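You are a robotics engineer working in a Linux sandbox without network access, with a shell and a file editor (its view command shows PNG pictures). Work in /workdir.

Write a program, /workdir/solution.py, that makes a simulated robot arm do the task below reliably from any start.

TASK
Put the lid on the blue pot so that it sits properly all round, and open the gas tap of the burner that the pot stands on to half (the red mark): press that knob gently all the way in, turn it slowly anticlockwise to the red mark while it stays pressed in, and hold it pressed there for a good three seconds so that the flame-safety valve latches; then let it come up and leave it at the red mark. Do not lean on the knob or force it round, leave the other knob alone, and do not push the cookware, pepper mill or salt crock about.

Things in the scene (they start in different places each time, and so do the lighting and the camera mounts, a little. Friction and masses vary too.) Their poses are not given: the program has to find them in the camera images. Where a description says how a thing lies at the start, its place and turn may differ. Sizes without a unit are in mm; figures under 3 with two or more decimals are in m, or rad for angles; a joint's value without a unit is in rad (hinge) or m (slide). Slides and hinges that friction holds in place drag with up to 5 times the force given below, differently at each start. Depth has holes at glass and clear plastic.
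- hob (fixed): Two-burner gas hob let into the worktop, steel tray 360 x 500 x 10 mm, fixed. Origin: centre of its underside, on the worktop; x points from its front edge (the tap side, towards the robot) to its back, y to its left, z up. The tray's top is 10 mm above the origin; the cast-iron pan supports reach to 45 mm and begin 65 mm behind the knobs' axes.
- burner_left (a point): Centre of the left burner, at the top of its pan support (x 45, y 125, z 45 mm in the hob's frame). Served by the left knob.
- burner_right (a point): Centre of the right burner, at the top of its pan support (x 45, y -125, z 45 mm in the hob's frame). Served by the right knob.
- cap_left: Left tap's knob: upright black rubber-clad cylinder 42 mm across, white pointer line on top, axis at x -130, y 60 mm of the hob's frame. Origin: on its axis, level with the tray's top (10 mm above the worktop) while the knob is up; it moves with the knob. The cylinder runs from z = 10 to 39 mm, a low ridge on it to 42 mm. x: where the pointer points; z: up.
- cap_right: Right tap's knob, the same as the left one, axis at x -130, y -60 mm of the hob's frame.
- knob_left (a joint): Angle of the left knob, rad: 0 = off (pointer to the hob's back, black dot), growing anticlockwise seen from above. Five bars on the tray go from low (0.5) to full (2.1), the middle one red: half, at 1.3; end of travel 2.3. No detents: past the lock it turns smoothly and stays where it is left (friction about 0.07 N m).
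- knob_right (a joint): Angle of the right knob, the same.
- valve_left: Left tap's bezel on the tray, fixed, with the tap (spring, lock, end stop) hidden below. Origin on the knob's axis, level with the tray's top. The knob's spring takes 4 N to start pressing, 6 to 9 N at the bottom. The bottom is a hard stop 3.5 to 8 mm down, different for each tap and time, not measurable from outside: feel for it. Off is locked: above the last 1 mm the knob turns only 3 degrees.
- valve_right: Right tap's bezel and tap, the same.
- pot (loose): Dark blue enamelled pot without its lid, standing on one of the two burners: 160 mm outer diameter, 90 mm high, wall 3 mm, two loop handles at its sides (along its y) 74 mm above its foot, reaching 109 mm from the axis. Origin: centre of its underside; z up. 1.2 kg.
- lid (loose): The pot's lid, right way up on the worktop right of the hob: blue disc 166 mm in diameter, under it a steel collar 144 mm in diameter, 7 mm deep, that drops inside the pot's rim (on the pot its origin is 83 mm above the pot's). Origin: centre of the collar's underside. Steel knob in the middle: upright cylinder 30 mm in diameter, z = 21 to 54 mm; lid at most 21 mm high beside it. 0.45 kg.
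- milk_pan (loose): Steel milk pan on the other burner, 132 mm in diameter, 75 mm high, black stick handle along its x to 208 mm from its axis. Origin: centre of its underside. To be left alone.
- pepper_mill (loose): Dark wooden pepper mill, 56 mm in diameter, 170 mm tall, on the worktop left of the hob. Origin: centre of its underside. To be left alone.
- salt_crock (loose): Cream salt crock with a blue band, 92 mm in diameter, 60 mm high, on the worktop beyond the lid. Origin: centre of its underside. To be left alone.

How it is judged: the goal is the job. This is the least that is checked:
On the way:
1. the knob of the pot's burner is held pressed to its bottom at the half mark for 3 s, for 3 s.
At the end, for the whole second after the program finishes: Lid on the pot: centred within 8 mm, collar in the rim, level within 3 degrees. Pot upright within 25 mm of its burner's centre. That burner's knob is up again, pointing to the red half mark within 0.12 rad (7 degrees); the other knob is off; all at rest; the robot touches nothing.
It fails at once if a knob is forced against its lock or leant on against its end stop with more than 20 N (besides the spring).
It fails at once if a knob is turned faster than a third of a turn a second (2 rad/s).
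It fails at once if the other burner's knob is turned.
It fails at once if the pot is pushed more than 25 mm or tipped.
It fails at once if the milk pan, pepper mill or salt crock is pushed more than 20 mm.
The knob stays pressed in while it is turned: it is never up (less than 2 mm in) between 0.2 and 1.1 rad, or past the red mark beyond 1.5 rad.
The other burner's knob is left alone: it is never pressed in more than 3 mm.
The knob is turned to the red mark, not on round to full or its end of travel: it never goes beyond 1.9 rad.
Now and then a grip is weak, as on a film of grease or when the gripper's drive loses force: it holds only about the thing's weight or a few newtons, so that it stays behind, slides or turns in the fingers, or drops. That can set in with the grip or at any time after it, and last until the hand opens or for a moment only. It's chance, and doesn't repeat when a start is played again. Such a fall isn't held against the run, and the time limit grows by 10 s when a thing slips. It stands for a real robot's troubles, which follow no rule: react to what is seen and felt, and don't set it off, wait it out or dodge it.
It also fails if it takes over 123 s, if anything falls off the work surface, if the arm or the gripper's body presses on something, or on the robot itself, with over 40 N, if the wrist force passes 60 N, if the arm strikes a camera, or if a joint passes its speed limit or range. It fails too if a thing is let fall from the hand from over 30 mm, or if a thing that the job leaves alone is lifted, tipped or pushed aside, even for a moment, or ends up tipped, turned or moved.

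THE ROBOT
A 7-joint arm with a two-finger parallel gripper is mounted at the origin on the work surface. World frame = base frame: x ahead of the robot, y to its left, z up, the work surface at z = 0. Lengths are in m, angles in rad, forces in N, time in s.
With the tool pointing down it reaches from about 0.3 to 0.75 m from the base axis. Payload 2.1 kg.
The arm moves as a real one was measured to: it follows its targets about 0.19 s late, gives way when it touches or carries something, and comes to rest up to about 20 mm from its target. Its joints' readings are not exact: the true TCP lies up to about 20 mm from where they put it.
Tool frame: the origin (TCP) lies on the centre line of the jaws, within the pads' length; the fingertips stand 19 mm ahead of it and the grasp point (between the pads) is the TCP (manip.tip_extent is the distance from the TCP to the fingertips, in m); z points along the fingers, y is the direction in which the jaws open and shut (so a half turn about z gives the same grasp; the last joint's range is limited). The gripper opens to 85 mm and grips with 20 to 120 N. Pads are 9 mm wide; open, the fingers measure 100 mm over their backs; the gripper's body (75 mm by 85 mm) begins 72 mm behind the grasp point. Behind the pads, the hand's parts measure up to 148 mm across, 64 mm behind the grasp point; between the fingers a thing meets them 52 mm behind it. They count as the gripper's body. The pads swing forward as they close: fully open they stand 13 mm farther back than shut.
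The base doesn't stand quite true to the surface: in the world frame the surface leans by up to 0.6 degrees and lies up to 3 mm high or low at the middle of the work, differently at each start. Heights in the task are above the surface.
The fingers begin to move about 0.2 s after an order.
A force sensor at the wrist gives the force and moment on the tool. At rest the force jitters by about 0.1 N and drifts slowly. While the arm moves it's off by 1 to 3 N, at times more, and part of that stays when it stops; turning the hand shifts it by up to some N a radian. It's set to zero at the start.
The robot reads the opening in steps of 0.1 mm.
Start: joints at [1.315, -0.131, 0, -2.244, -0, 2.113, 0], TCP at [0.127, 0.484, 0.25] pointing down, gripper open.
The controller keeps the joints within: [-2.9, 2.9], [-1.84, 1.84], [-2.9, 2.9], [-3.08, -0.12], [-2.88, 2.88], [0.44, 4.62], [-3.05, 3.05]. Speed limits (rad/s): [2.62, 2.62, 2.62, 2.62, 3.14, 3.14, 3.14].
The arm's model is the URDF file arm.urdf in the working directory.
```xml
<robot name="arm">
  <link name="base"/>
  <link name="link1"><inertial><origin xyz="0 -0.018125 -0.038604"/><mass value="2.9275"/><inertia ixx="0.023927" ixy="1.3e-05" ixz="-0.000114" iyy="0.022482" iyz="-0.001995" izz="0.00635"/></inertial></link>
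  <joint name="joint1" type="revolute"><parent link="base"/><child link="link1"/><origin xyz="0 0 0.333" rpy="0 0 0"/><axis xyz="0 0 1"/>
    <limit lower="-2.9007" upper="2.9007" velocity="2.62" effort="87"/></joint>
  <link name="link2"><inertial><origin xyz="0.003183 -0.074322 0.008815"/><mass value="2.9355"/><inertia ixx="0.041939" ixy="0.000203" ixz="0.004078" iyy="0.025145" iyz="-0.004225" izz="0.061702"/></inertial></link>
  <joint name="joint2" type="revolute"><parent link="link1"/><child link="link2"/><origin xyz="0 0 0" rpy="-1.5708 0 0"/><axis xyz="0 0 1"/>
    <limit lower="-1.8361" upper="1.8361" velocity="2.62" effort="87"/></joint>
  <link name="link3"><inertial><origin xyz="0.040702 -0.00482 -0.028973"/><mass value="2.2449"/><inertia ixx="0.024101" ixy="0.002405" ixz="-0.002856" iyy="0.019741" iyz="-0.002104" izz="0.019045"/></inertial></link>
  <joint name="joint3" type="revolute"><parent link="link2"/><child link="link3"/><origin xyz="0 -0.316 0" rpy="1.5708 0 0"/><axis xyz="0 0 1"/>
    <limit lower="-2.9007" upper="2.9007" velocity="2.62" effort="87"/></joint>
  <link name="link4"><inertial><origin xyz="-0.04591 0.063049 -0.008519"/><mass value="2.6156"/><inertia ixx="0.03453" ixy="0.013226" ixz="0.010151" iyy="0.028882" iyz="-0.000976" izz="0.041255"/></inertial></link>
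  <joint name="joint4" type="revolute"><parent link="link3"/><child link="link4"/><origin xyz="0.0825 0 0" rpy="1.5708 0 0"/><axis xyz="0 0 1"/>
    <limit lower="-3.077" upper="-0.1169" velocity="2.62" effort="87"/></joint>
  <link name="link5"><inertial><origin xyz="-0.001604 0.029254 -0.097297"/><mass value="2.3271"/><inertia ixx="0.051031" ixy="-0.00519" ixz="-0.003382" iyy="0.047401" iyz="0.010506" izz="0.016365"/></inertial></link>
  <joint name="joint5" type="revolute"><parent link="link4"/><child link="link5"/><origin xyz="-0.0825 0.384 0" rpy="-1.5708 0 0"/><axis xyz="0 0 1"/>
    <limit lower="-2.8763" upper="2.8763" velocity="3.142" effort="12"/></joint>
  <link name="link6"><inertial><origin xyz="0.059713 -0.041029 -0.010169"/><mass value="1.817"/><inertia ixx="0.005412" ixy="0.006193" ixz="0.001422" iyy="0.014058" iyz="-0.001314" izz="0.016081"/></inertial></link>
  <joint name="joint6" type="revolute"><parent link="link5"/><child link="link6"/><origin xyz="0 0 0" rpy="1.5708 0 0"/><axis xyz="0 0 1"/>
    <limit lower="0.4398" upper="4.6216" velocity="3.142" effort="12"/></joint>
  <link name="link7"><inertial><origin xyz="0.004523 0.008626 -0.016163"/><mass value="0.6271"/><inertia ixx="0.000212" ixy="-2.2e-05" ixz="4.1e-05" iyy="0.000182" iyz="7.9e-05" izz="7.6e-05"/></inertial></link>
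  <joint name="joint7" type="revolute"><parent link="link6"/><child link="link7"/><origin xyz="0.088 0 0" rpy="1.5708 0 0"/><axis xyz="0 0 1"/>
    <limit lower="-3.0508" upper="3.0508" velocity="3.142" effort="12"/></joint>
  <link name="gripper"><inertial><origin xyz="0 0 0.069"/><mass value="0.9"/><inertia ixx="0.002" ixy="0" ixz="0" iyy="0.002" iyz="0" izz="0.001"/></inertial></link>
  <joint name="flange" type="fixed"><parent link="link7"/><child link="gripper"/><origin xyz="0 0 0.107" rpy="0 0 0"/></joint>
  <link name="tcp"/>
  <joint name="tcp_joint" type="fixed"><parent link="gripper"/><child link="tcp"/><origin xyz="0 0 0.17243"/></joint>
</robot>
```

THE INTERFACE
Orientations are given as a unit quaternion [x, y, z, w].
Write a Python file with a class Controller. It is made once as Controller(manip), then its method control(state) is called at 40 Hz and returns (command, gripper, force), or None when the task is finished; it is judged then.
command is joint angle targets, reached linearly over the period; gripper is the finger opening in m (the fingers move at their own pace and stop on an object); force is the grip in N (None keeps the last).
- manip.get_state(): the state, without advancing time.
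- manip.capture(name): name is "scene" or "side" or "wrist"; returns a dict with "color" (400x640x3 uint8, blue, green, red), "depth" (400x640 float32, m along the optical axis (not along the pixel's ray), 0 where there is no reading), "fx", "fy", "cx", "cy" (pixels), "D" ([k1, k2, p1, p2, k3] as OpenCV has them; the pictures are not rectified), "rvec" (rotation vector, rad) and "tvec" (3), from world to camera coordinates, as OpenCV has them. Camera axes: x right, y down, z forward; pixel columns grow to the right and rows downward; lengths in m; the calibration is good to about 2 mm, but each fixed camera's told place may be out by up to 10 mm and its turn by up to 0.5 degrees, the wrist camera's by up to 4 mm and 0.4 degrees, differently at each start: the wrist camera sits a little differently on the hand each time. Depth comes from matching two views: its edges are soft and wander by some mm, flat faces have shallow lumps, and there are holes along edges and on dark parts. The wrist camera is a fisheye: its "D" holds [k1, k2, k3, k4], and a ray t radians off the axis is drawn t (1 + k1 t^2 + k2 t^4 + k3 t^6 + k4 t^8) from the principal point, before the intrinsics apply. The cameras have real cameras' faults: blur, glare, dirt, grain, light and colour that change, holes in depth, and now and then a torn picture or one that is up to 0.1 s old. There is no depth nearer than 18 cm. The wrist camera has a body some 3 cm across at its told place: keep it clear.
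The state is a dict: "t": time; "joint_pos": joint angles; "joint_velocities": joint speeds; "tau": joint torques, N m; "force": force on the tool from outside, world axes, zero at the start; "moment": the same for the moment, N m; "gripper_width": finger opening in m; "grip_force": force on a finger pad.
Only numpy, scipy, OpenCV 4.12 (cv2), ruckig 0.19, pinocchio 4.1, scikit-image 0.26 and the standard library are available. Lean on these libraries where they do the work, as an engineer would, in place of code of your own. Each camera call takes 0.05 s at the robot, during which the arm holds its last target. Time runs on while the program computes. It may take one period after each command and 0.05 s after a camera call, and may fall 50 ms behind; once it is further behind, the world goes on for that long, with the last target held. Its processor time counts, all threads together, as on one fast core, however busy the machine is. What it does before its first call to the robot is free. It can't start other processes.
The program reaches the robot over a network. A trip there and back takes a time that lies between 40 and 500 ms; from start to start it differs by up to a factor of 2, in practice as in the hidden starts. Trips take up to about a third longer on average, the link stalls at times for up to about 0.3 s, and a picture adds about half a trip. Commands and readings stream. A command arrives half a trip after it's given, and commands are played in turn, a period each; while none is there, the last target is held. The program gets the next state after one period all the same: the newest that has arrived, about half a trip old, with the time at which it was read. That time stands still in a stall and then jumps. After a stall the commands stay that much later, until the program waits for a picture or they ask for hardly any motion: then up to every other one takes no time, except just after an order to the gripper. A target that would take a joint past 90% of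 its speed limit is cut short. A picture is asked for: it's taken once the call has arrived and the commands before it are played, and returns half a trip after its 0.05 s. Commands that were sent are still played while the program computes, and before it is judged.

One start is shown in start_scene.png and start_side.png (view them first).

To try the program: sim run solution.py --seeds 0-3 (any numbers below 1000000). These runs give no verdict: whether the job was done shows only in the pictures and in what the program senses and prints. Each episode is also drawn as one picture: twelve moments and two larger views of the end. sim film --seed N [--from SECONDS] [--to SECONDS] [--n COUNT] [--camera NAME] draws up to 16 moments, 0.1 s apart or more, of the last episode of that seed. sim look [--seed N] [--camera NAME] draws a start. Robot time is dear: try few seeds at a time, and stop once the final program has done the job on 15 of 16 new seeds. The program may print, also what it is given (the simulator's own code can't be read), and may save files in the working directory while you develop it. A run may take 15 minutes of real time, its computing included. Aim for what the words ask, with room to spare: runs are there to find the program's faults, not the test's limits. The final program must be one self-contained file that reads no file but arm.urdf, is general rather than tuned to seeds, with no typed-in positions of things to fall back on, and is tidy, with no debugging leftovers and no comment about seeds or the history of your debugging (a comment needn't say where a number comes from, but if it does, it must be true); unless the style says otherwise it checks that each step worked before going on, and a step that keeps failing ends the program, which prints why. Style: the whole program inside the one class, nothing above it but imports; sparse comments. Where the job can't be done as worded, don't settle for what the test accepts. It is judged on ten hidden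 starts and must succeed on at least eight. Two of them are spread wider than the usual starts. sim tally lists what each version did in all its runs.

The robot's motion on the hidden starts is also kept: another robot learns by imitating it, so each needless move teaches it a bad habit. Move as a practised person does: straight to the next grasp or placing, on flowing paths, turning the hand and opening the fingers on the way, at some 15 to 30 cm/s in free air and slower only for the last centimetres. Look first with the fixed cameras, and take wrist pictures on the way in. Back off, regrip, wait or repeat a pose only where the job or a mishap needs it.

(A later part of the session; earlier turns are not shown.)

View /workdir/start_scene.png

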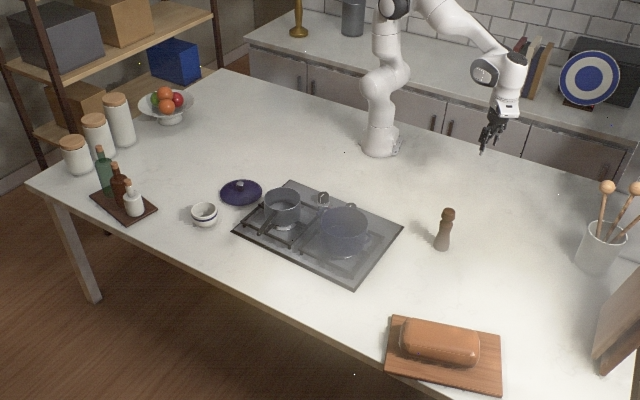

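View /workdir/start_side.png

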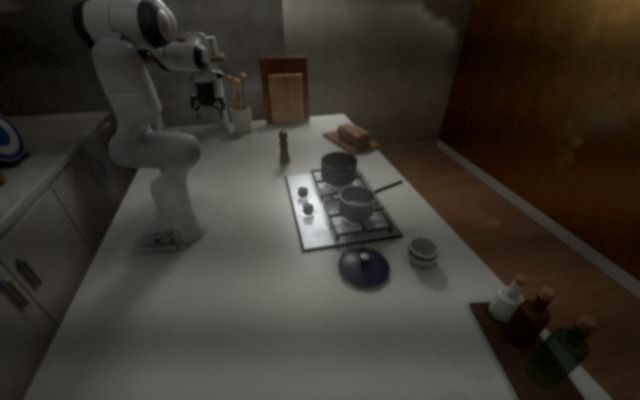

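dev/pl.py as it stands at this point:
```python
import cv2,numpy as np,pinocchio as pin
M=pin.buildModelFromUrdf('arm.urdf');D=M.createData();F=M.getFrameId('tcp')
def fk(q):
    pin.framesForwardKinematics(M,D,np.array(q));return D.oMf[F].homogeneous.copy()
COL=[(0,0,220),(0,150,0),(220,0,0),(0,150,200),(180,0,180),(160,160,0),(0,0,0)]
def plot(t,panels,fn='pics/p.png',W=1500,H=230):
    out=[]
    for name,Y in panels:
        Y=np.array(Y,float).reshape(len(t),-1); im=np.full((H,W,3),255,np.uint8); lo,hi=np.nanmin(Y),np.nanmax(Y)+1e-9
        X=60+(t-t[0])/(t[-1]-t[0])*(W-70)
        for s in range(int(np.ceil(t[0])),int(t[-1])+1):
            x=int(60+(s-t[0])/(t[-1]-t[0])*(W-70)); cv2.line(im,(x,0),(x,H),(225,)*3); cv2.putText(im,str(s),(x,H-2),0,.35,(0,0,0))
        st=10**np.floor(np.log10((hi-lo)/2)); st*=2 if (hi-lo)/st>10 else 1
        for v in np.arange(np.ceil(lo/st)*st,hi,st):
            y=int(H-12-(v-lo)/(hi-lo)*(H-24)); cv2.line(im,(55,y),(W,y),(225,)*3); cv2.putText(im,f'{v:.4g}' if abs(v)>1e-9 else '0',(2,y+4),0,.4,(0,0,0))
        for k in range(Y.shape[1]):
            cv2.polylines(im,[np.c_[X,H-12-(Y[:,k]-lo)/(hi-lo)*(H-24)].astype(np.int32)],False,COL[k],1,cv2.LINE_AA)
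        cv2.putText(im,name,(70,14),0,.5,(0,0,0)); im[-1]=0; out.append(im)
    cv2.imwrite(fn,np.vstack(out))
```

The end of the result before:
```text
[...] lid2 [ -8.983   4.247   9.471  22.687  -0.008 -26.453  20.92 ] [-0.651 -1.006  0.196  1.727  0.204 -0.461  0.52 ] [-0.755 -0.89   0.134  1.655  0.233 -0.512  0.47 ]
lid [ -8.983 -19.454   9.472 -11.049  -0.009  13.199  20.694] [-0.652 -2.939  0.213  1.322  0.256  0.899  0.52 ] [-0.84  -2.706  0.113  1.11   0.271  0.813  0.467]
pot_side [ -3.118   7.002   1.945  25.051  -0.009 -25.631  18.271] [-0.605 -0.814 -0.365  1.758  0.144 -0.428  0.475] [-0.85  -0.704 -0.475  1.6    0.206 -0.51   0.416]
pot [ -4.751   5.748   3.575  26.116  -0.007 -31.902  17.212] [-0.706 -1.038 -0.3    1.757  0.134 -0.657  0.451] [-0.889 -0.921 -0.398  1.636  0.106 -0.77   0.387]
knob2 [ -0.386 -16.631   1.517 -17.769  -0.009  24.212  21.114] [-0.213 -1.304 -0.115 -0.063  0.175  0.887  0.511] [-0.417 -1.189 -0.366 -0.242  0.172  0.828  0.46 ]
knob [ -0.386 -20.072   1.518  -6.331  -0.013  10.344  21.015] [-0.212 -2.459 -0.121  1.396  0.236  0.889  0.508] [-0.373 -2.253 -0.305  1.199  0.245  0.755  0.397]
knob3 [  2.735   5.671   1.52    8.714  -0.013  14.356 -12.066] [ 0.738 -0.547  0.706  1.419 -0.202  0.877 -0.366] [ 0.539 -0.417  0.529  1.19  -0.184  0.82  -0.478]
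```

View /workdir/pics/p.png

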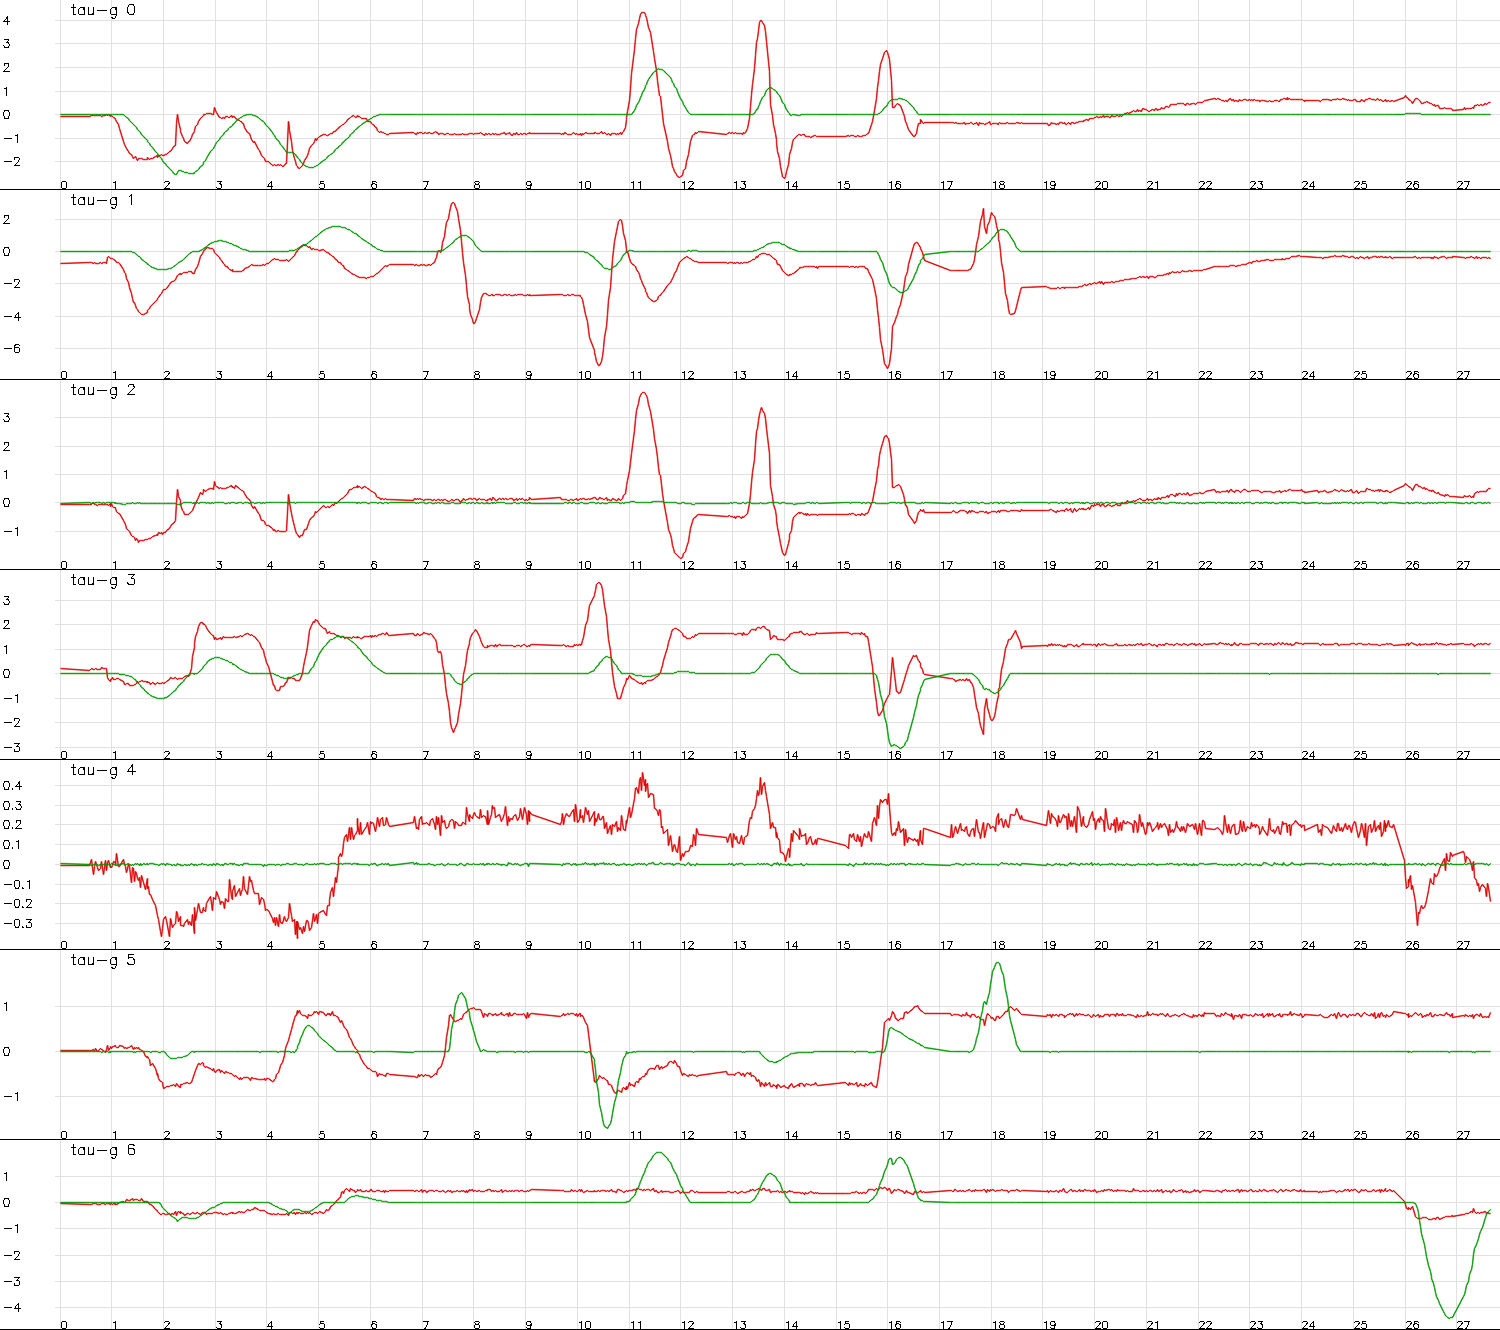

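```bash
cd /workdir; cat > dev/id2.py <<'E'
import pickle,sys;sys.path.insert(0,'dev');from pl import *
from scipy.signal import savgol_filter
from scipy.interpolate import interp1d
np.set_printoptions(precision=3,suppress=True,linewidth=150)
GF=M.getFrameId('gripper')
for fn in sys.argv[1:]:
  log,pics=pickle.load(open(fn,'rb'))
  g=lambda k:np.array([l[k] for l in log]); t=g('t');u,i=np.unique(t,return_index=True)
  T=np.arange(u[1],u[-1],.025); f=lambda k:interp1d(u,g(k)[i],axis=0)(T)
  good=np.array([np.abs(u-x).min()<.03 for x in T])
  q,v,tau=f('joint_pos'),f('joint_velocities'),f('tau'); a=savgol_filter(v,5,2,deriv=1,delta=.025,axis=0)
  r=tau-np.array([pin.rnea(M,D,*x).copy() for x in zip(q,v,a)])
  print(fn)
  for j in range(7):
    m=(abs(v[:,j])>.015)&good
    if m.sum()<20: continue
    A=np.c_[np.ones(len(T)),np.sign(v[:,j]),v[:,j],a[:,j]][m]; c=np.linalg.lstsq(A,r[m,j],rcond=None)[0]
    print(j,m.sum(),c,(r[m,j]-A@c).std().round(3))
  # which command is active
  G=np.array([pin.computeGeneralizedGravity(M,D,x).copy() for x in g('joint_pos')])
  qa=[]
  for x,w,ta in zip(g('joint_pos'),g('joint_velocities'),g('tau')-G):
    J=pin.computeFrameJacobian(M,D,x,GF,pin.LOCAL_WORLD_ALIGNED)
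    K=J.T@np.diag([400,400,400,15,15,15])@J+np.diag([40,30,50,25,35,25,10]);B=J.T@np.diag([37,37,37,2,2,2])@J+np.diag([4,6,5,5,3,2,1])
    qa.append(x+np.linalg.solve(K,ta+B@w))
  qa=np.array(qa);c=g('cmd'); k=np.arange(len(c))
  dl=[min(range(0,min(n+1,30)),key=lambda d:np.linalg.norm(qa[n]-c[n-d])) for n in k]
  res=np.array([qa[n]-c[n-dl[n]] for n in k])
plot(t,[('delay',dl),('res',res*1e3)]+[('r%d'%j,np.c_[np.interp(t,T,r[:,j]),g('joint_velocities')[:,j]*3]) for j in (0,1,3)])
E
python dev/id2.py data/e4.pkl data/e0.pkl data/e5.pkl
```

View /workdir/pics/p.png

```text
data/e4.pkl
0 265 [0.07  0.815 0.371 0.197] 0.113
1 355 [-1.445  0.894  0.598  0.367] 0.228
2 20 [ 0.503  0.361 16.802 -0.738] 0.135
3 312 [0.707 0.975 0.021 0.118] 0.094
5 218 [ 0.061  0.766 -0.015  0.038] 0.031
6 260 [0.004 0.431 0.056 0.043] 0.033
data/e0.pkl
0 285 [-0.153  0.756  0.267  0.138] 0.144
1 312 [-1.566  0.948  0.524  0.37 ] 0.221
3 332 [0.681 0.97  0.084 0.116] 0.095
5 186 [ 0.057  0.771 -0.041  0.037] 0.035
6 278 [0.005 0.423 0.068 0.042] 0.03
data/e5.pkl
0 318 [-0.22   0.769  0.242  0.083] 0.16
1 403 [-1.702  1.039  0.43   0.368] 0.229
3 400 [0.709 0.977 0.045 0.11 ] 0.088
5 263 [ 0.058  0.774 -0.073  0.037] 0.033
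6 340 [0.003 0.421 0.058 0.041] 0.031
```

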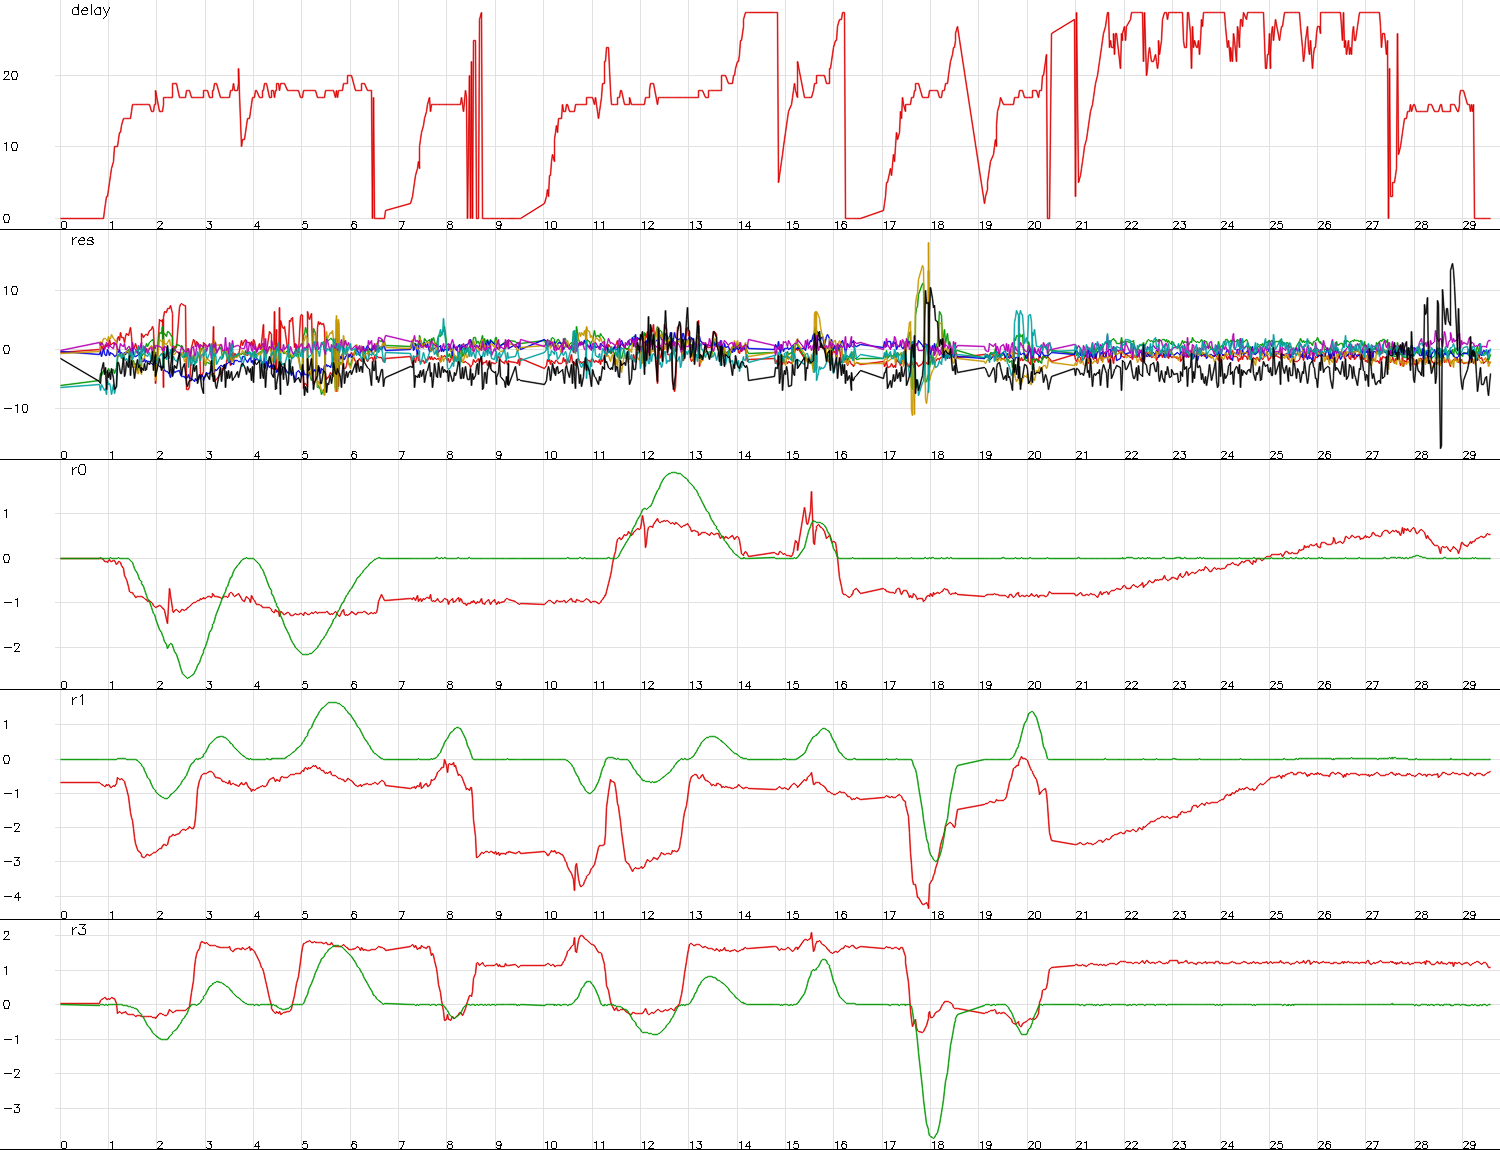

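```bash
cd /workdir; cat > dev/wp.py <<'E'
import pickle,sys;sys.path.insert(0,'dev');from pl import *
from scipy.optimize import least_squares
np.set_printoptions(precision=1,suppress=True,linewidth=150)
def rays(d):
    K=np.array([[d['fx'],0,d['cx']],[0,d['fy'],d['cy']],[0,0,1]]);v,u=np.mgrid[:400,:640]
    n=cv2.fisheye.undistortPoints(np.stack([u,v],-1).reshape(-1,1,2).astype(float),K,d['D']).reshape(400,640,2)
    return np.dstack([n,np.ones((400,640))])
def tips(d):
    m=cv2.morphologyEx((d['depth']<.2).astype(np.uint8),cv2.MORPH_OPEN,np.ones((5,5)))
    n,l=cv2.connectedComponents(m); m=np.isin(l,np.unique(l[-1][l[-1]>0])); v,u=np.nonzero(m); out=[]
    for s in(1,-1):
        k=(s*(u-320)<-40)&(v<300); sc=s*u[k]-v[k]; i=np.argsort(-sc)[:60]; out+=[u[k][i].mean(),v[k][i].mean()]
    return np.array(out)
ims=[]
for i in range(8):
    d=pickle.load(open(f'data/s{i}.pkl','rb'))['wrist']; t=tips(d); print(i,t)
    c=d['color'].copy(); z=np.dstack([(d['depth']>.2)*255]*3).astype(np.uint8)
    ims.append(cv2.resize(np.hstack([c[235:295,180:240],c[235:295,405:465],z[235:295,180:240],z[235:295,405:465]]),None,fx=3,fy=3,interpolation=0))
cv2.imwrite('pics/v.png',np.vstack([np.hstack(ims[i:i+2]) for i in range(0,8,2)]))
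for fn in ['e0','e4','e5']:
  log,pics=pickle.load(open(f'data/{fn}.pkl','rb')); r=rays(pics[1])
  for d in pics[1:]:
    R=cv2.Rodrigues(d['rvec'])[0]; P=((r*d['depth'][...,None]-d['tvec'])@R)[d['depth']>.18]
    Q=P[(abs(P[:,2])<.04)]; z0=np.median(Q[:,2]); t=Q[abs(Q[:,2]-z0)<.006][::7]
    for k in range(8):
        A=np.c_[t[:,:2]-d['p'][:2],np.ones(len(t))];c=np.linalg.lstsq(A,t[:,2],rcond=None)[0]; e=t[:,2]-A@c; t=t[abs(e)<2.3*e.std()]
    s=f"{fn} {d['tag']:9s} plane {c*1e3} sd {e.std()*1e3:.2f} tips {tips(d)}"
    dd=np.linalg.norm(P[:,:2]-d['p'][:2],axis=1)
    if d['tag'][:3]!='pot':
        Q=P[dd<.045]; top=np.percentile(Q[:,2],97); Q=Q[Q[:,2]>top-.007]; s+=f' top {np.r_[Q[:,:2].mean(0),np.median(Q[:,2])]*1e3} r {np.sqrt(2*Q[:,:2].var(0).sum())*1e3:.1f}'
    else:
        c0=pics[4]['p'][:2]; Q=P[(np.linalg.norm(P[:,:2]-c0,axis=1)<.11)&(P[:,2]>.075+c[2])]
        o=least_squares(lambda x:np.linalg.norm(Q[:,:2]-x[:2],axis=1)-x[2],np.r_[c0,.078],loss='cauchy',f_scale=.0015)
        s+=f' pot {o.x*1e3} top {np.percentile(Q[:,2],98)*1e3:.1f}'
    print(s)
E
python dev/wp.py
```

View /workdir/pics/v.png

```text
0 [215.5 263.1 429.5 263.9]
1 [207.6 262.6 420.8 262.4]
2 [215.8 264.4 425.7 262. ]
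3 [213.1 259.2 427.2 259.2]
4 [215.5 252.3 423.7 253. ]
5 [215.6 249.1 426.6 249.2]
6 [213.6 260.9 430.4 258.2]
7 [211.9 257.6 423.4 258.4]
e0 lid2      plane [ 11.  -12.5  12.5] sd 2.56 tips [217.7 263.2 427.9 264.6] top [ 477.1 -412.9   64.9] r 14.4
e0 lid       plane [ 14.5 -30.2  10. ] sd 0.60 tips [216.3 263.3 428.  263. ] top [ 476.7 -409.2   64.4] r 14.6
e0 pot_side  plane [ 1.  -0.4 16.8] sd 2.97 tips [276.3 253.4 364.1 255.2] pot [653.9 -96.9  78.1] top 147.5
e0 pot       plane [-1.5  4.1 18.2] sd 2.68 tips [216.9 264.2 428.8 263.6] pot [655.7 -94.1  77. ] top 150.4
e0 knob2     plane [ 27.1 -10.8  11.2] sd 0.67 tips [216.3 263.5 429.9 264.6] top [489.7 -12.8  61.4] r 20.0
e0 knob      plane [27.1 -8.6 10.8] sd 0.60 tips [216.5 262.6 428.2 264.5] top [487.1  -9.7  60.9] r 20.3
e0 knob3     plane [33.3 -7.7 11.2] sd 0.59 tips [217.4 263.1 429.4 264.3] top [485.4  -6.9  61.1] r 20.4
e4 lid2      plane [ 14.2 -10.2  12.1] sd 2.61 tips [215.4 253.  424.3 252.3] top [ 497.2 -339.7   63.9] r 14.4
e4 lid       plane [19.7 -8.9 11.4] sd 2.82 tips [215.  252.7 424.1 252.9] top [ 496.1 -336.3   63.5] r 14.5
e4 pot_side  plane [-1.5 -0.7 13.9] sd 2.92 tips [276.5 243.5 364.4 243.2] pot [670.3 -77.7  78.2] top 143.2
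e4 pot       plane [-8.4  2.8 14.1] sd 2.43 tips [214.5 253.2 423.5 253.6] pot [672.5 -75.3  77.1] top 145.6
e4 knob2     plane [ 25.1 -14.3   7.8] sd 0.67 tips [214.3 255.5 423.8 252.7] top [503.9   6.4  58. ] r 20.3
e4 knob      plane [ 25.6 -12.3   7.5] sd 0.62 tips [214.5 253.9 424.2 253.1] top [500.4   9.9  57.5] r 20.3
e4 knob3     plane [ 27.  -10.1   7.7] sd 0.60 tips [215.  253.8 423.6 253.8] top [500.    8.8  57.6] r 20.4
e5 lid2      plane [ 14.  -23.4   3.9] sd 0.67 tips [214.8 249.2 426.3 251.2] top [ 486.3 -448.4   58.2] r 14.7
e5 lid       plane [ 14.7 -23.2   3.3] sd 0.61 tips [215.4 248.9 428.6 250.5] top [ 485.5 -445.6   57.6] r 14.8
e5 pot_side  plane [17.4 -1.6 16.8] sd 1.40 tips [276.1 241.8 364.2 241.6] pot [675.5 201.7  78.1] top 145.0
e5 pot       plane [ 14.9 -11.5  15.1] sd 2.19 tips [217.  249.4 429.1 250. ] pot [676.  205.1  76.9] top 146.5
e5 knob2     plane [31.8  6.9  7.3] sd 0.69 tips [216.4 246.9 426.2 250.4] top [503.4 151.   57.7] r 20.4
e5 knob      plane [31.6  9.2  6.8] sd 0.61 tips [214.7 248.  428.  250.2] top [499.9 153.6  57.1] r 20.2
e5 knob3     plane [32.   8.4  7.1] sd 0.60 tips [216.7 248.4 427.1 251.4] top [497.8 149.6  56.9] r 20.3
```

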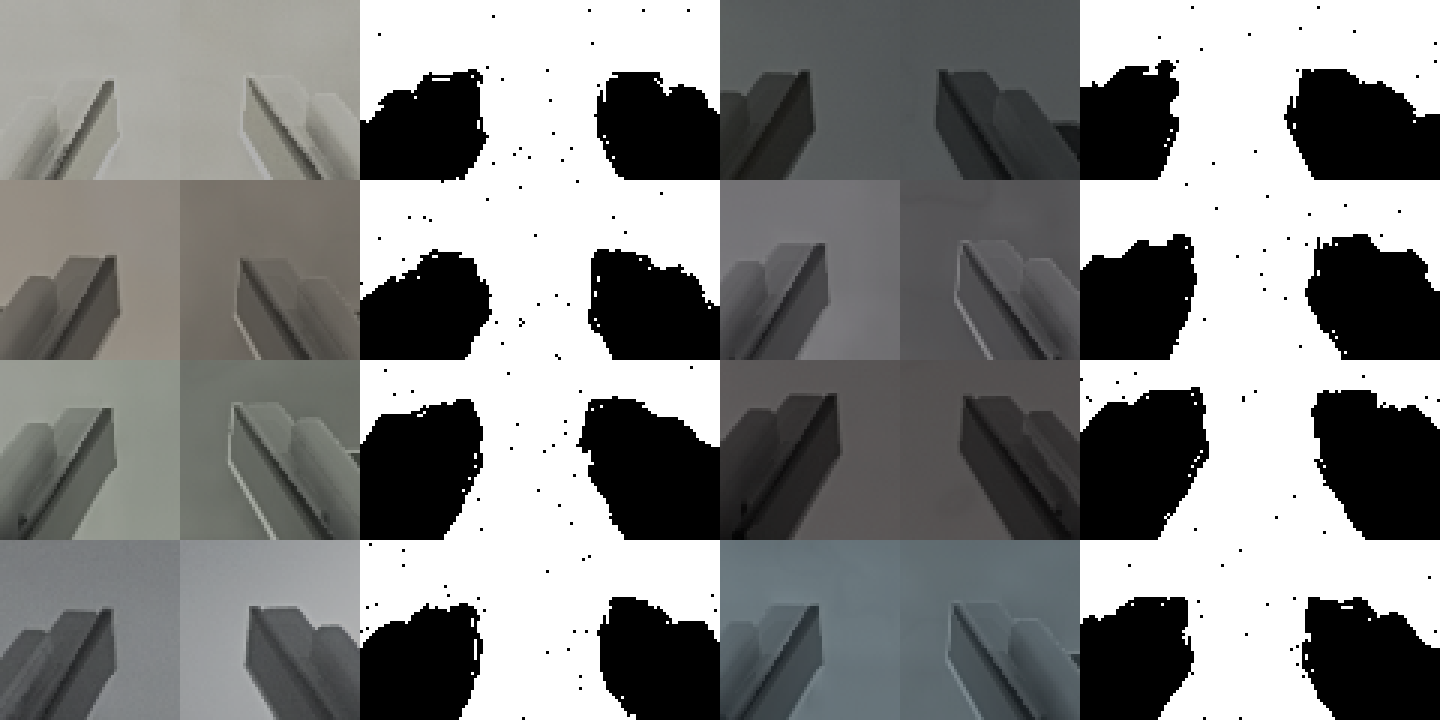

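```bash
cd /workdir; cat > dev/obs.py <<'E'
import pickle,sys;sys.path.insert(0,'dev');from pl import *
from scipy.optimize import least_squares
np.set_printoptions(precision=1,suppress=True,linewidth=170)
exec(open('dev/wp.py').read().split('ims=[]')[0].split('linewidth=150)')[1])
def observe(pics):
  pics=[d for d in pics if 400<d['fx']<450]; r=rays(pics[0]); out=[]
  g=lambda t:[d for d in pics if d['tag']==t][0]['p'][:2]
  lid,pot,kn=g('lid'),g('pot'),g('knob')
  for d in pics:
    R=cv2.Rodrigues(d['rvec'])[0]; P=((r*d['depth'][...,None]-d['tvec'])@R)[d['depth']>.2]
    t=P[(abs(P[:,2])<.045)][::11]; A=np.c_[t[:,:2]-d['p'][:2],np.ones(len(t))]; rng=np.random.default_rng(0);best=(0,)
    for k in range(600):
        i=rng.choice(len(t),3); 
        try:c=np.linalg.solve(A[i],t[i,2])
        except: continue
        e=t[:,2]-A@c; n=(abs(e)<.001).sum()+.8*(abs(e-.01)<.001).sum()
        if n>best[0]:best=(n,c)
    c=best[1]
    for k in range(4):
        e=t[:,2]-A@c; up=e>.005; m=abs(e-.01*up)<.0015; c=np.linalg.lstsq(A[m],(t[:,2]-.01*up)[m],rcond=None)[0]
    n=np.r_[-c[:2],1];n/=np.linalg.norm(n); o=np.r_[d['p'][:2],c[2]]
    L=cv2.Rodrigues(np.cross(n,[0,0,1.]))[0]; Q=(P-o)@L.T; Q[:,:2]+=o[:2]
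    back=lambda x:R@(L.T@(x-[*o[:2],0])+o)+d['tvec']
    ob={'plane':(R@n,R@o+d['tvec'])}
    for nm,c0,h,rr in(('lid',lid,.054,.015),('knob',kn,.0495,.021)):
        S=Q[(np.linalg.norm(Q[:,:2]-c0,axis=1)<.055)&(abs(Q[:,2]-h)<.005)]
        if len(S)>300 and abs(np.sqrt(2*S[:,:2].var(0).sum())-rr)<.0012: ob[nm]=back(np.r_[S[:,:2].mean(0),h])
    S=Q[(np.linalg.norm(Q[:,:2]-pot,axis=1)<.11)&(Q[:,2]>.07)&(Q[:,2]<.112)]
    if d['tag'][:3]=='pot':
        C=L@(-R.T@d['tvec']-o)+[*o[:2],0]
        def f(x):
            v=S[:,:2]-x[:2]; outer=(v*(C[:2]-S[:,:2])).sum(1)>0
            return np.linalg.norm(v,axis=1)-np.where(outer,.08,.077)
        x=least_squares(f,pot+[.015,-.005],loss='cauchy',f_scale=.001); ob['pot']=back(np.r_[x.x,.135]); print('pot',x.x*1e3,np.median(x.fun)*1e3,np.median(abs(x.fun))*1e3)
    T=np.eye(4);T[:3,:3]=R.T;T[:3,3]=-R.T@d['tvec']
    print(d['tag'],c*1e3,list(ob),(np.linalg.inv(fk(d['st']['joint_pos']))@T)[:3,3]*1e3)
    out.append(dict(q=d['st']['joint_pos'],ob=ob,tag=d['tag'],tips=tips(d)))
  return out
if __name__=='__main__':
  pickle.dump([observe(pickle.load(open(f'data/{fn}.pkl','rb'))[1]) for fn in ['e0','e4','e5']],open('data/obs.pkl','wb'))
E
python dev/obs.py
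cat > dev/cal.py <<'E'
import pickle,sys;sys.path.insert(0,'dev');from pl import *
from scipy.optimize import least_squares
np.set_printoptions(precision=1,suppress=True,linewidth=170)
runs=pickle.load(open('data/obs.pkl','rb'))
X=np.eye(4);X[:3,3]=[-0.0638,-0.0009,-0.1539];X[:3,:3]=np.array([0.001,0.9728,0.2316,-1,0.0008,0.0009,0.0007,-0.2316,0.9728]).reshape(3,3)
for r in runs:
    for o in r:o['g']=pin.computeGeneralizedGravity(M,D,o['q']).copy()
def res(x,so,sc,ss,show=False):
    off,comp=x[:7],x[7:14]; out=[off/so,comp/sc]; err=[]
    for k,r in enumerate(runs):
        y=x[14+16*k:30+16*k]; out+=[y[:7]/ss,y[7:10]/.002,y[10:13]/.004,y[13:15]/.005,y[15:]/.002]
        Y=X.copy();Y[:3,3]+=y[7:10];Y[:3,:3]=pin.exp3(y[10:13])@X[:3,:3]; pts={}
        for o in r:
            T=fk(o['q']+off+y[:7]-comp*o['g'])@Y
            n,p=o['ob']['plane'];n=T[:3,:3]@n;p=T[:3,:3]@p+T[:3,3]
            e=np.r_[(-n[:2]-y[13:15])*.3,p[2]-y[15]-(p[:2]-[.5,0])@y[13:15]];err.append(e)
            for nm in('lid','knob','pot'):
                if nm in o['ob']:pts.setdefault(nm,[]).append((T[:3,:3]@o['ob'][nm]+T[:3,3])[:2])
        for nm,v in pts.items():
            e=(np.array(v)-np.mean(v,0));err.append(e.ravel())
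            if show:print(k,nm,e.ravel()*1e3)
        if show:print(k,'q',y[:7]*1e3,'cam',y[7:13]*1e3,'table',y[13:]*1e3,'tips',np.median([o['tips'] for o in r],0))
    err=np.concatenate(err)
    if show:print('rms',err.std()*1e3,'off',off*1e3,'comp',comp*1e4)
    return np.concatenate(out+[err/.0005])
for a in[(.02,1e-7,.003),(1e-5,1e-3,.003),(.02,1e-3,.003),(1e-5,1e-7,.01)]:
    s=least_squares(res,np.zeros(14+16*len(runs)),args=a,x_scale='jac');print(a,s.cost);res(s.x,*a,True)
E
python dev/cal.py
```

```text
lid2 [ 14.3 -31.9  10.5] ['plane', 'lid'] [ -63.8   -0.9 -153.9]
lid [ 15.4 -31.3  10. ] ['plane', 'lid'] [ -63.8   -0.9 -153.9]
pot [657.8 -98.6] -0.09467611639362578 0.42433538215320976
pot_side [ 25.8 -22.5  11.7] ['plane', 'lid', 'pot'] [ -63.8   -0.9 -153.8]
pot [659.  -96.2] -0.19315944814624758 0.43426266827270577
pot [ 28.7 -18.6  12.4] ['plane', 'pot'] [ -63.8   -0.9 -153.9]
knob2 [ 28.8 -11.3  11.3] ['plane', 'knob'] [ -63.8   -0.9 -153.9]
knob [29.  -8.9 11. ] ['plane', 'knob'] [ -63.8   -0.9 -153.9]
knob3 [36.7 -8.  11.3] ['plane', 'knob'] [ -63.8   -0.9 -153.9]
lid2 [ 15.2 -32.9   9.3] ['plane', 'lid'] [ -63.8   -0.9 -153.9]
lid [ 16.1 -32.    8.9] ['plane', 'lid'] [ -63.8   -0.9 -153.9]
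pot [674.  -79.6] -0.22039836048423633 0.47197406208301235
pot_side [ 23.3 -25.3   8.6] ['plane', 'lid', 'pot'] [ -63.8   -0.9 -153.9]
pot [675.4 -77.8] -0.22704585822340417 0.4238997726285429
pot [ 25.9 -21.8   8.5] ['plane', 'pot'] [ -63.8   -0.9 -153.9]
knob2 [ 26.9 -15.    7.9] ['plane', 'knob'] [ -63.8   -0.9 -153.9]
knob [ 27.1 -12.7   7.6] ['plane', 'knob'] [ -63.8   -0.9 -153.9]
knob3 [ 29.8 -10.6   7.8] ['plane', 'knob'] [ -63.8   -0.9 -153.9]
lid2 [ 14.6 -24.3   3.8] ['plane', 'lid'] [ -63.8   -0.9 -153.9]
lid [ 15.3 -23.7   3.4] ['plane', 'lid'] [ -63.8   -0.9 -153.9]
pot [680.1 203. ] -0.1897043944002058 0.4951653417126084
pot_side [34.2  0.2  8.3] ['plane', 'pot'] [ -63.8   -0.9 -153.9]
pot [680.  205.6] -0.25414678950791414 0.4478023795773389
pot [35.7  3.8  9.5] ['plane', 'pot'] [ -63.8   -0.9 -153.9]
knob2 [33.8  7.2  7.4] ['plane', 'knob'] [ -63.8   -0.9 -153.9]
knob [33.2  9.2  6.9] ['plane', 'knob'] [ -63.8   -0.9 -153.9]
knob3 [33.6  8.5  7.3] ['plane', 'knob'] [ -63.8   -0.9 -153.9]
(0.02, 1e-07, 0.003) 31.919658255725615
0 lid [-0.4 -0.8 -0.5 -0.3  0.8  1. ]
0 pot [ 0.4 -0.1 -0.4  0.1]
0 knob [ 0.4 -0.1 -0.3  0.  -0.1  0.1]
0 q [ 0.  -0.1 -0.3 -2.2 -0.4 -0.2  0.5] cam [-1.9  2.4  1.4  4.8  0.4  1.5] table [-3.8  4.2  1.3] tips [216.9 263.2 428.2 264.3]
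1 lid [-0.1 -0.6 -0.6 -0.1  0.7  0.7]
1 pot [ 0.2 -0.1 -0.2  0.1]
1 knob [ 0.5 -0.3 -0.5  0.4 -0.  -0.1]
1 q [-0.  -0.5 -0.2  0.4  0.5 -1.   0.8] cam [ 0.9  0.9  0.1  1.4 -0.3  1.6] table [-7.1 -2.5  0.1] tips [215.  253.2 423.8 252.9]
2 lid [ 0.3  0.  -0.3 -0. ]
2 pot [ 0.3 -0.4 -0.3  0.4]
2 knob [ 0.4 -0.2 -0.3  0.4 -0.1 -0.1]
2 q [-0.   0.5  0.6  1.4  0.2  0.7 -1.2] cam [ 2.7  2.1 -0.7  0.2  1.4 -1.7] table [ 0.1  7.8 -0.6] tips [216.4 248.4 427.1 250.4]
rms 0.322137769925992 off [  0.   -1.4   1.6 -18.1  14.8 -18.5   1.3] comp [0. 0. 0. 0. 0. 0. 0.]
(1e-05, 0.001, 0.003) 81.43192879291992
0 lid [-0.8 -0.7 -0.2 -0.4  1.   1.1]
0 pot [ 0.4 -0.1 -0.4  0.1]
0 knob [-0.  -0.3  0.1  0.1 -0.1  0.1]
0 q [ 0.   1.9  1.6 -6.   9.6 -5.8  1.4] cam [-1.8  2.5  1.2  7.2 -0.9  3.1] table [-3.4  4.1  0.9] tips [216.9 263.2 428.2 264.3]
1 lid [-0.5 -0.5 -0.3 -0.2  0.8  0.7]
1 pot [ 0.1 -0.1 -0.1  0.1]
1 knob [ 0.1 -0.5 -0.1  0.6 -0.  -0.1]
1 q [ 0.   1.5  1.3 -3.1  9.7 -6.5  1.5] cam [ 1.1  1.1 -0.2  3.9 -2.1  3. ] table [-6.4 -2.9 -0.2] tips [215.  253.2 423.8 252.9]
2 lid [ 0.   0.2 -0.  -0.2]
2 pot [ 0.1 -0.3 -0.1  0.3]
2 knob [ 0.1 -0.5  0.   0.6 -0.1 -0.1]
2 q [-0.   2.6  3.4 -2.4 11.1 -5.1 -1.2] cam [ 2.8  2.1 -0.9  1.5  0.4 -1.6] table [ 0.5  7.8 -1. ] tips [216.4 248.4 427.1 250.4]
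rms 0.3868740138548083 off [-0.  0.  0. -0.  0. -0.  0.] comp [  0.   -0.4   4.6   6.1 -21.4  43.    0. ]
(0.02, 0.001, 0.003) 25.618794143680958
0 lid [-0.3 -0.5 -0.3 -0.3  0.7  0.8]
0 pot [ 0.5  0.  -0.5 -0. ]
0 knob [ 0.3 -0.  -0.2 -0.1 -0.1  0.1]
0 q [ 0.   0.2 -0.2 -1.8 -0.1 -0.1  0.4] cam [-1.8  2.3  2.3  4.6  0.4  1.2] table [-3.3  5.   2.1] tips [216.9 263.2 428.2 264.3]
1 lid [-0.1 -0.3 -0.4 -0.1  0.5  0.5]
1 pot [ 0.2  0.  -0.2 -0. ]
1 knob [ 0.4 -0.3 -0.3  0.3 -0.  -0.1]
1 q [-0.  -0.3 -0.2  0.5  0.3 -0.9  0.8] cam [ 1.   0.8  0.9  1.4 -0.4  1.6] table [-6.9 -1.8  0.9] tips [215.  253.2 423.8 252.9]
2 lid [ 0.2  0.1 -0.2 -0.1]
2 pot [ 0.2 -0.2 -0.2  0.2]
2 knob [ 0.2 -0.2 -0.1  0.4 -0.1 -0.1]
2 q [ 0.  -0.2  0.5  0.9  0.1  0.6 -1.1] cam [ 2.8  1.8  0.2 -0.2  1.4 -1.5] table [-0.1  8.2  0.2] tips [216.4 248.4 427.1 250.4]
rms 0.2663065401704759 off [  0.5 -12.2   1.9 -19.9  15.7 -20.7   0. ] comp [0.  1.5 2.3 0.6 0.6 0.8 0. ]
(1e-05, 1e-07, 0.01) 41.5164868857143
0 lid [-0.3 -0.8 -0.4 -0.2  0.8  1. ]
0 pot [ 0.4 -0.1 -0.4  0.1]
0 knob [ 0.5 -0.1 -0.4  0.  -0.1  0.1]
0 q [  0.1  -1.8   1.3 -22.4  13.9 -16.4   3.1] cam [-1.8  2.6  1.1  5.1 -0.   1.1] table [-3.8  4.1  1. ] tips [216.9 263.2 428.2 264.3]
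1 lid [-0.2 -0.6 -0.6 -0.2  0.8  0.8]
1 pot [ 0.2 -0.1 -0.2  0.1]
1 knob [ 0.5 -0.4 -0.4  0.4 -0.  -0.1]
1 q [ -0.   -0.1   1.1 -14.7  14.7 -20.7   3.3] cam [ 0.9  1.   0.2  1.7 -0.5  0.8] table [-7.2 -2.5  0.2] tips [215.  253.2 423.8 252.9]
2 lid [ 0.3  0.  -0.3 -0. ]
2 pot [ 0.1 -0.4 -0.1  0.4]
2 knob [ 0.4 -0.3 -0.3  0.4 -0.1 -0.2]
2 q [ -0.1   4.5   3.4  -9.3  14.5 -19.4  -6.9] cam [ 2.8  2.  -0.7  0.3  0.7 -0.6] table [-0.2  8.2 -0.7] tips [216.4 248.4 427.1 250.4]
rms 0.30972985219009225 off [-0.  0.  0. -0.  0. -0. -0.] comp [ 0.  0.  0.  0. -0.  0.  0.]
```

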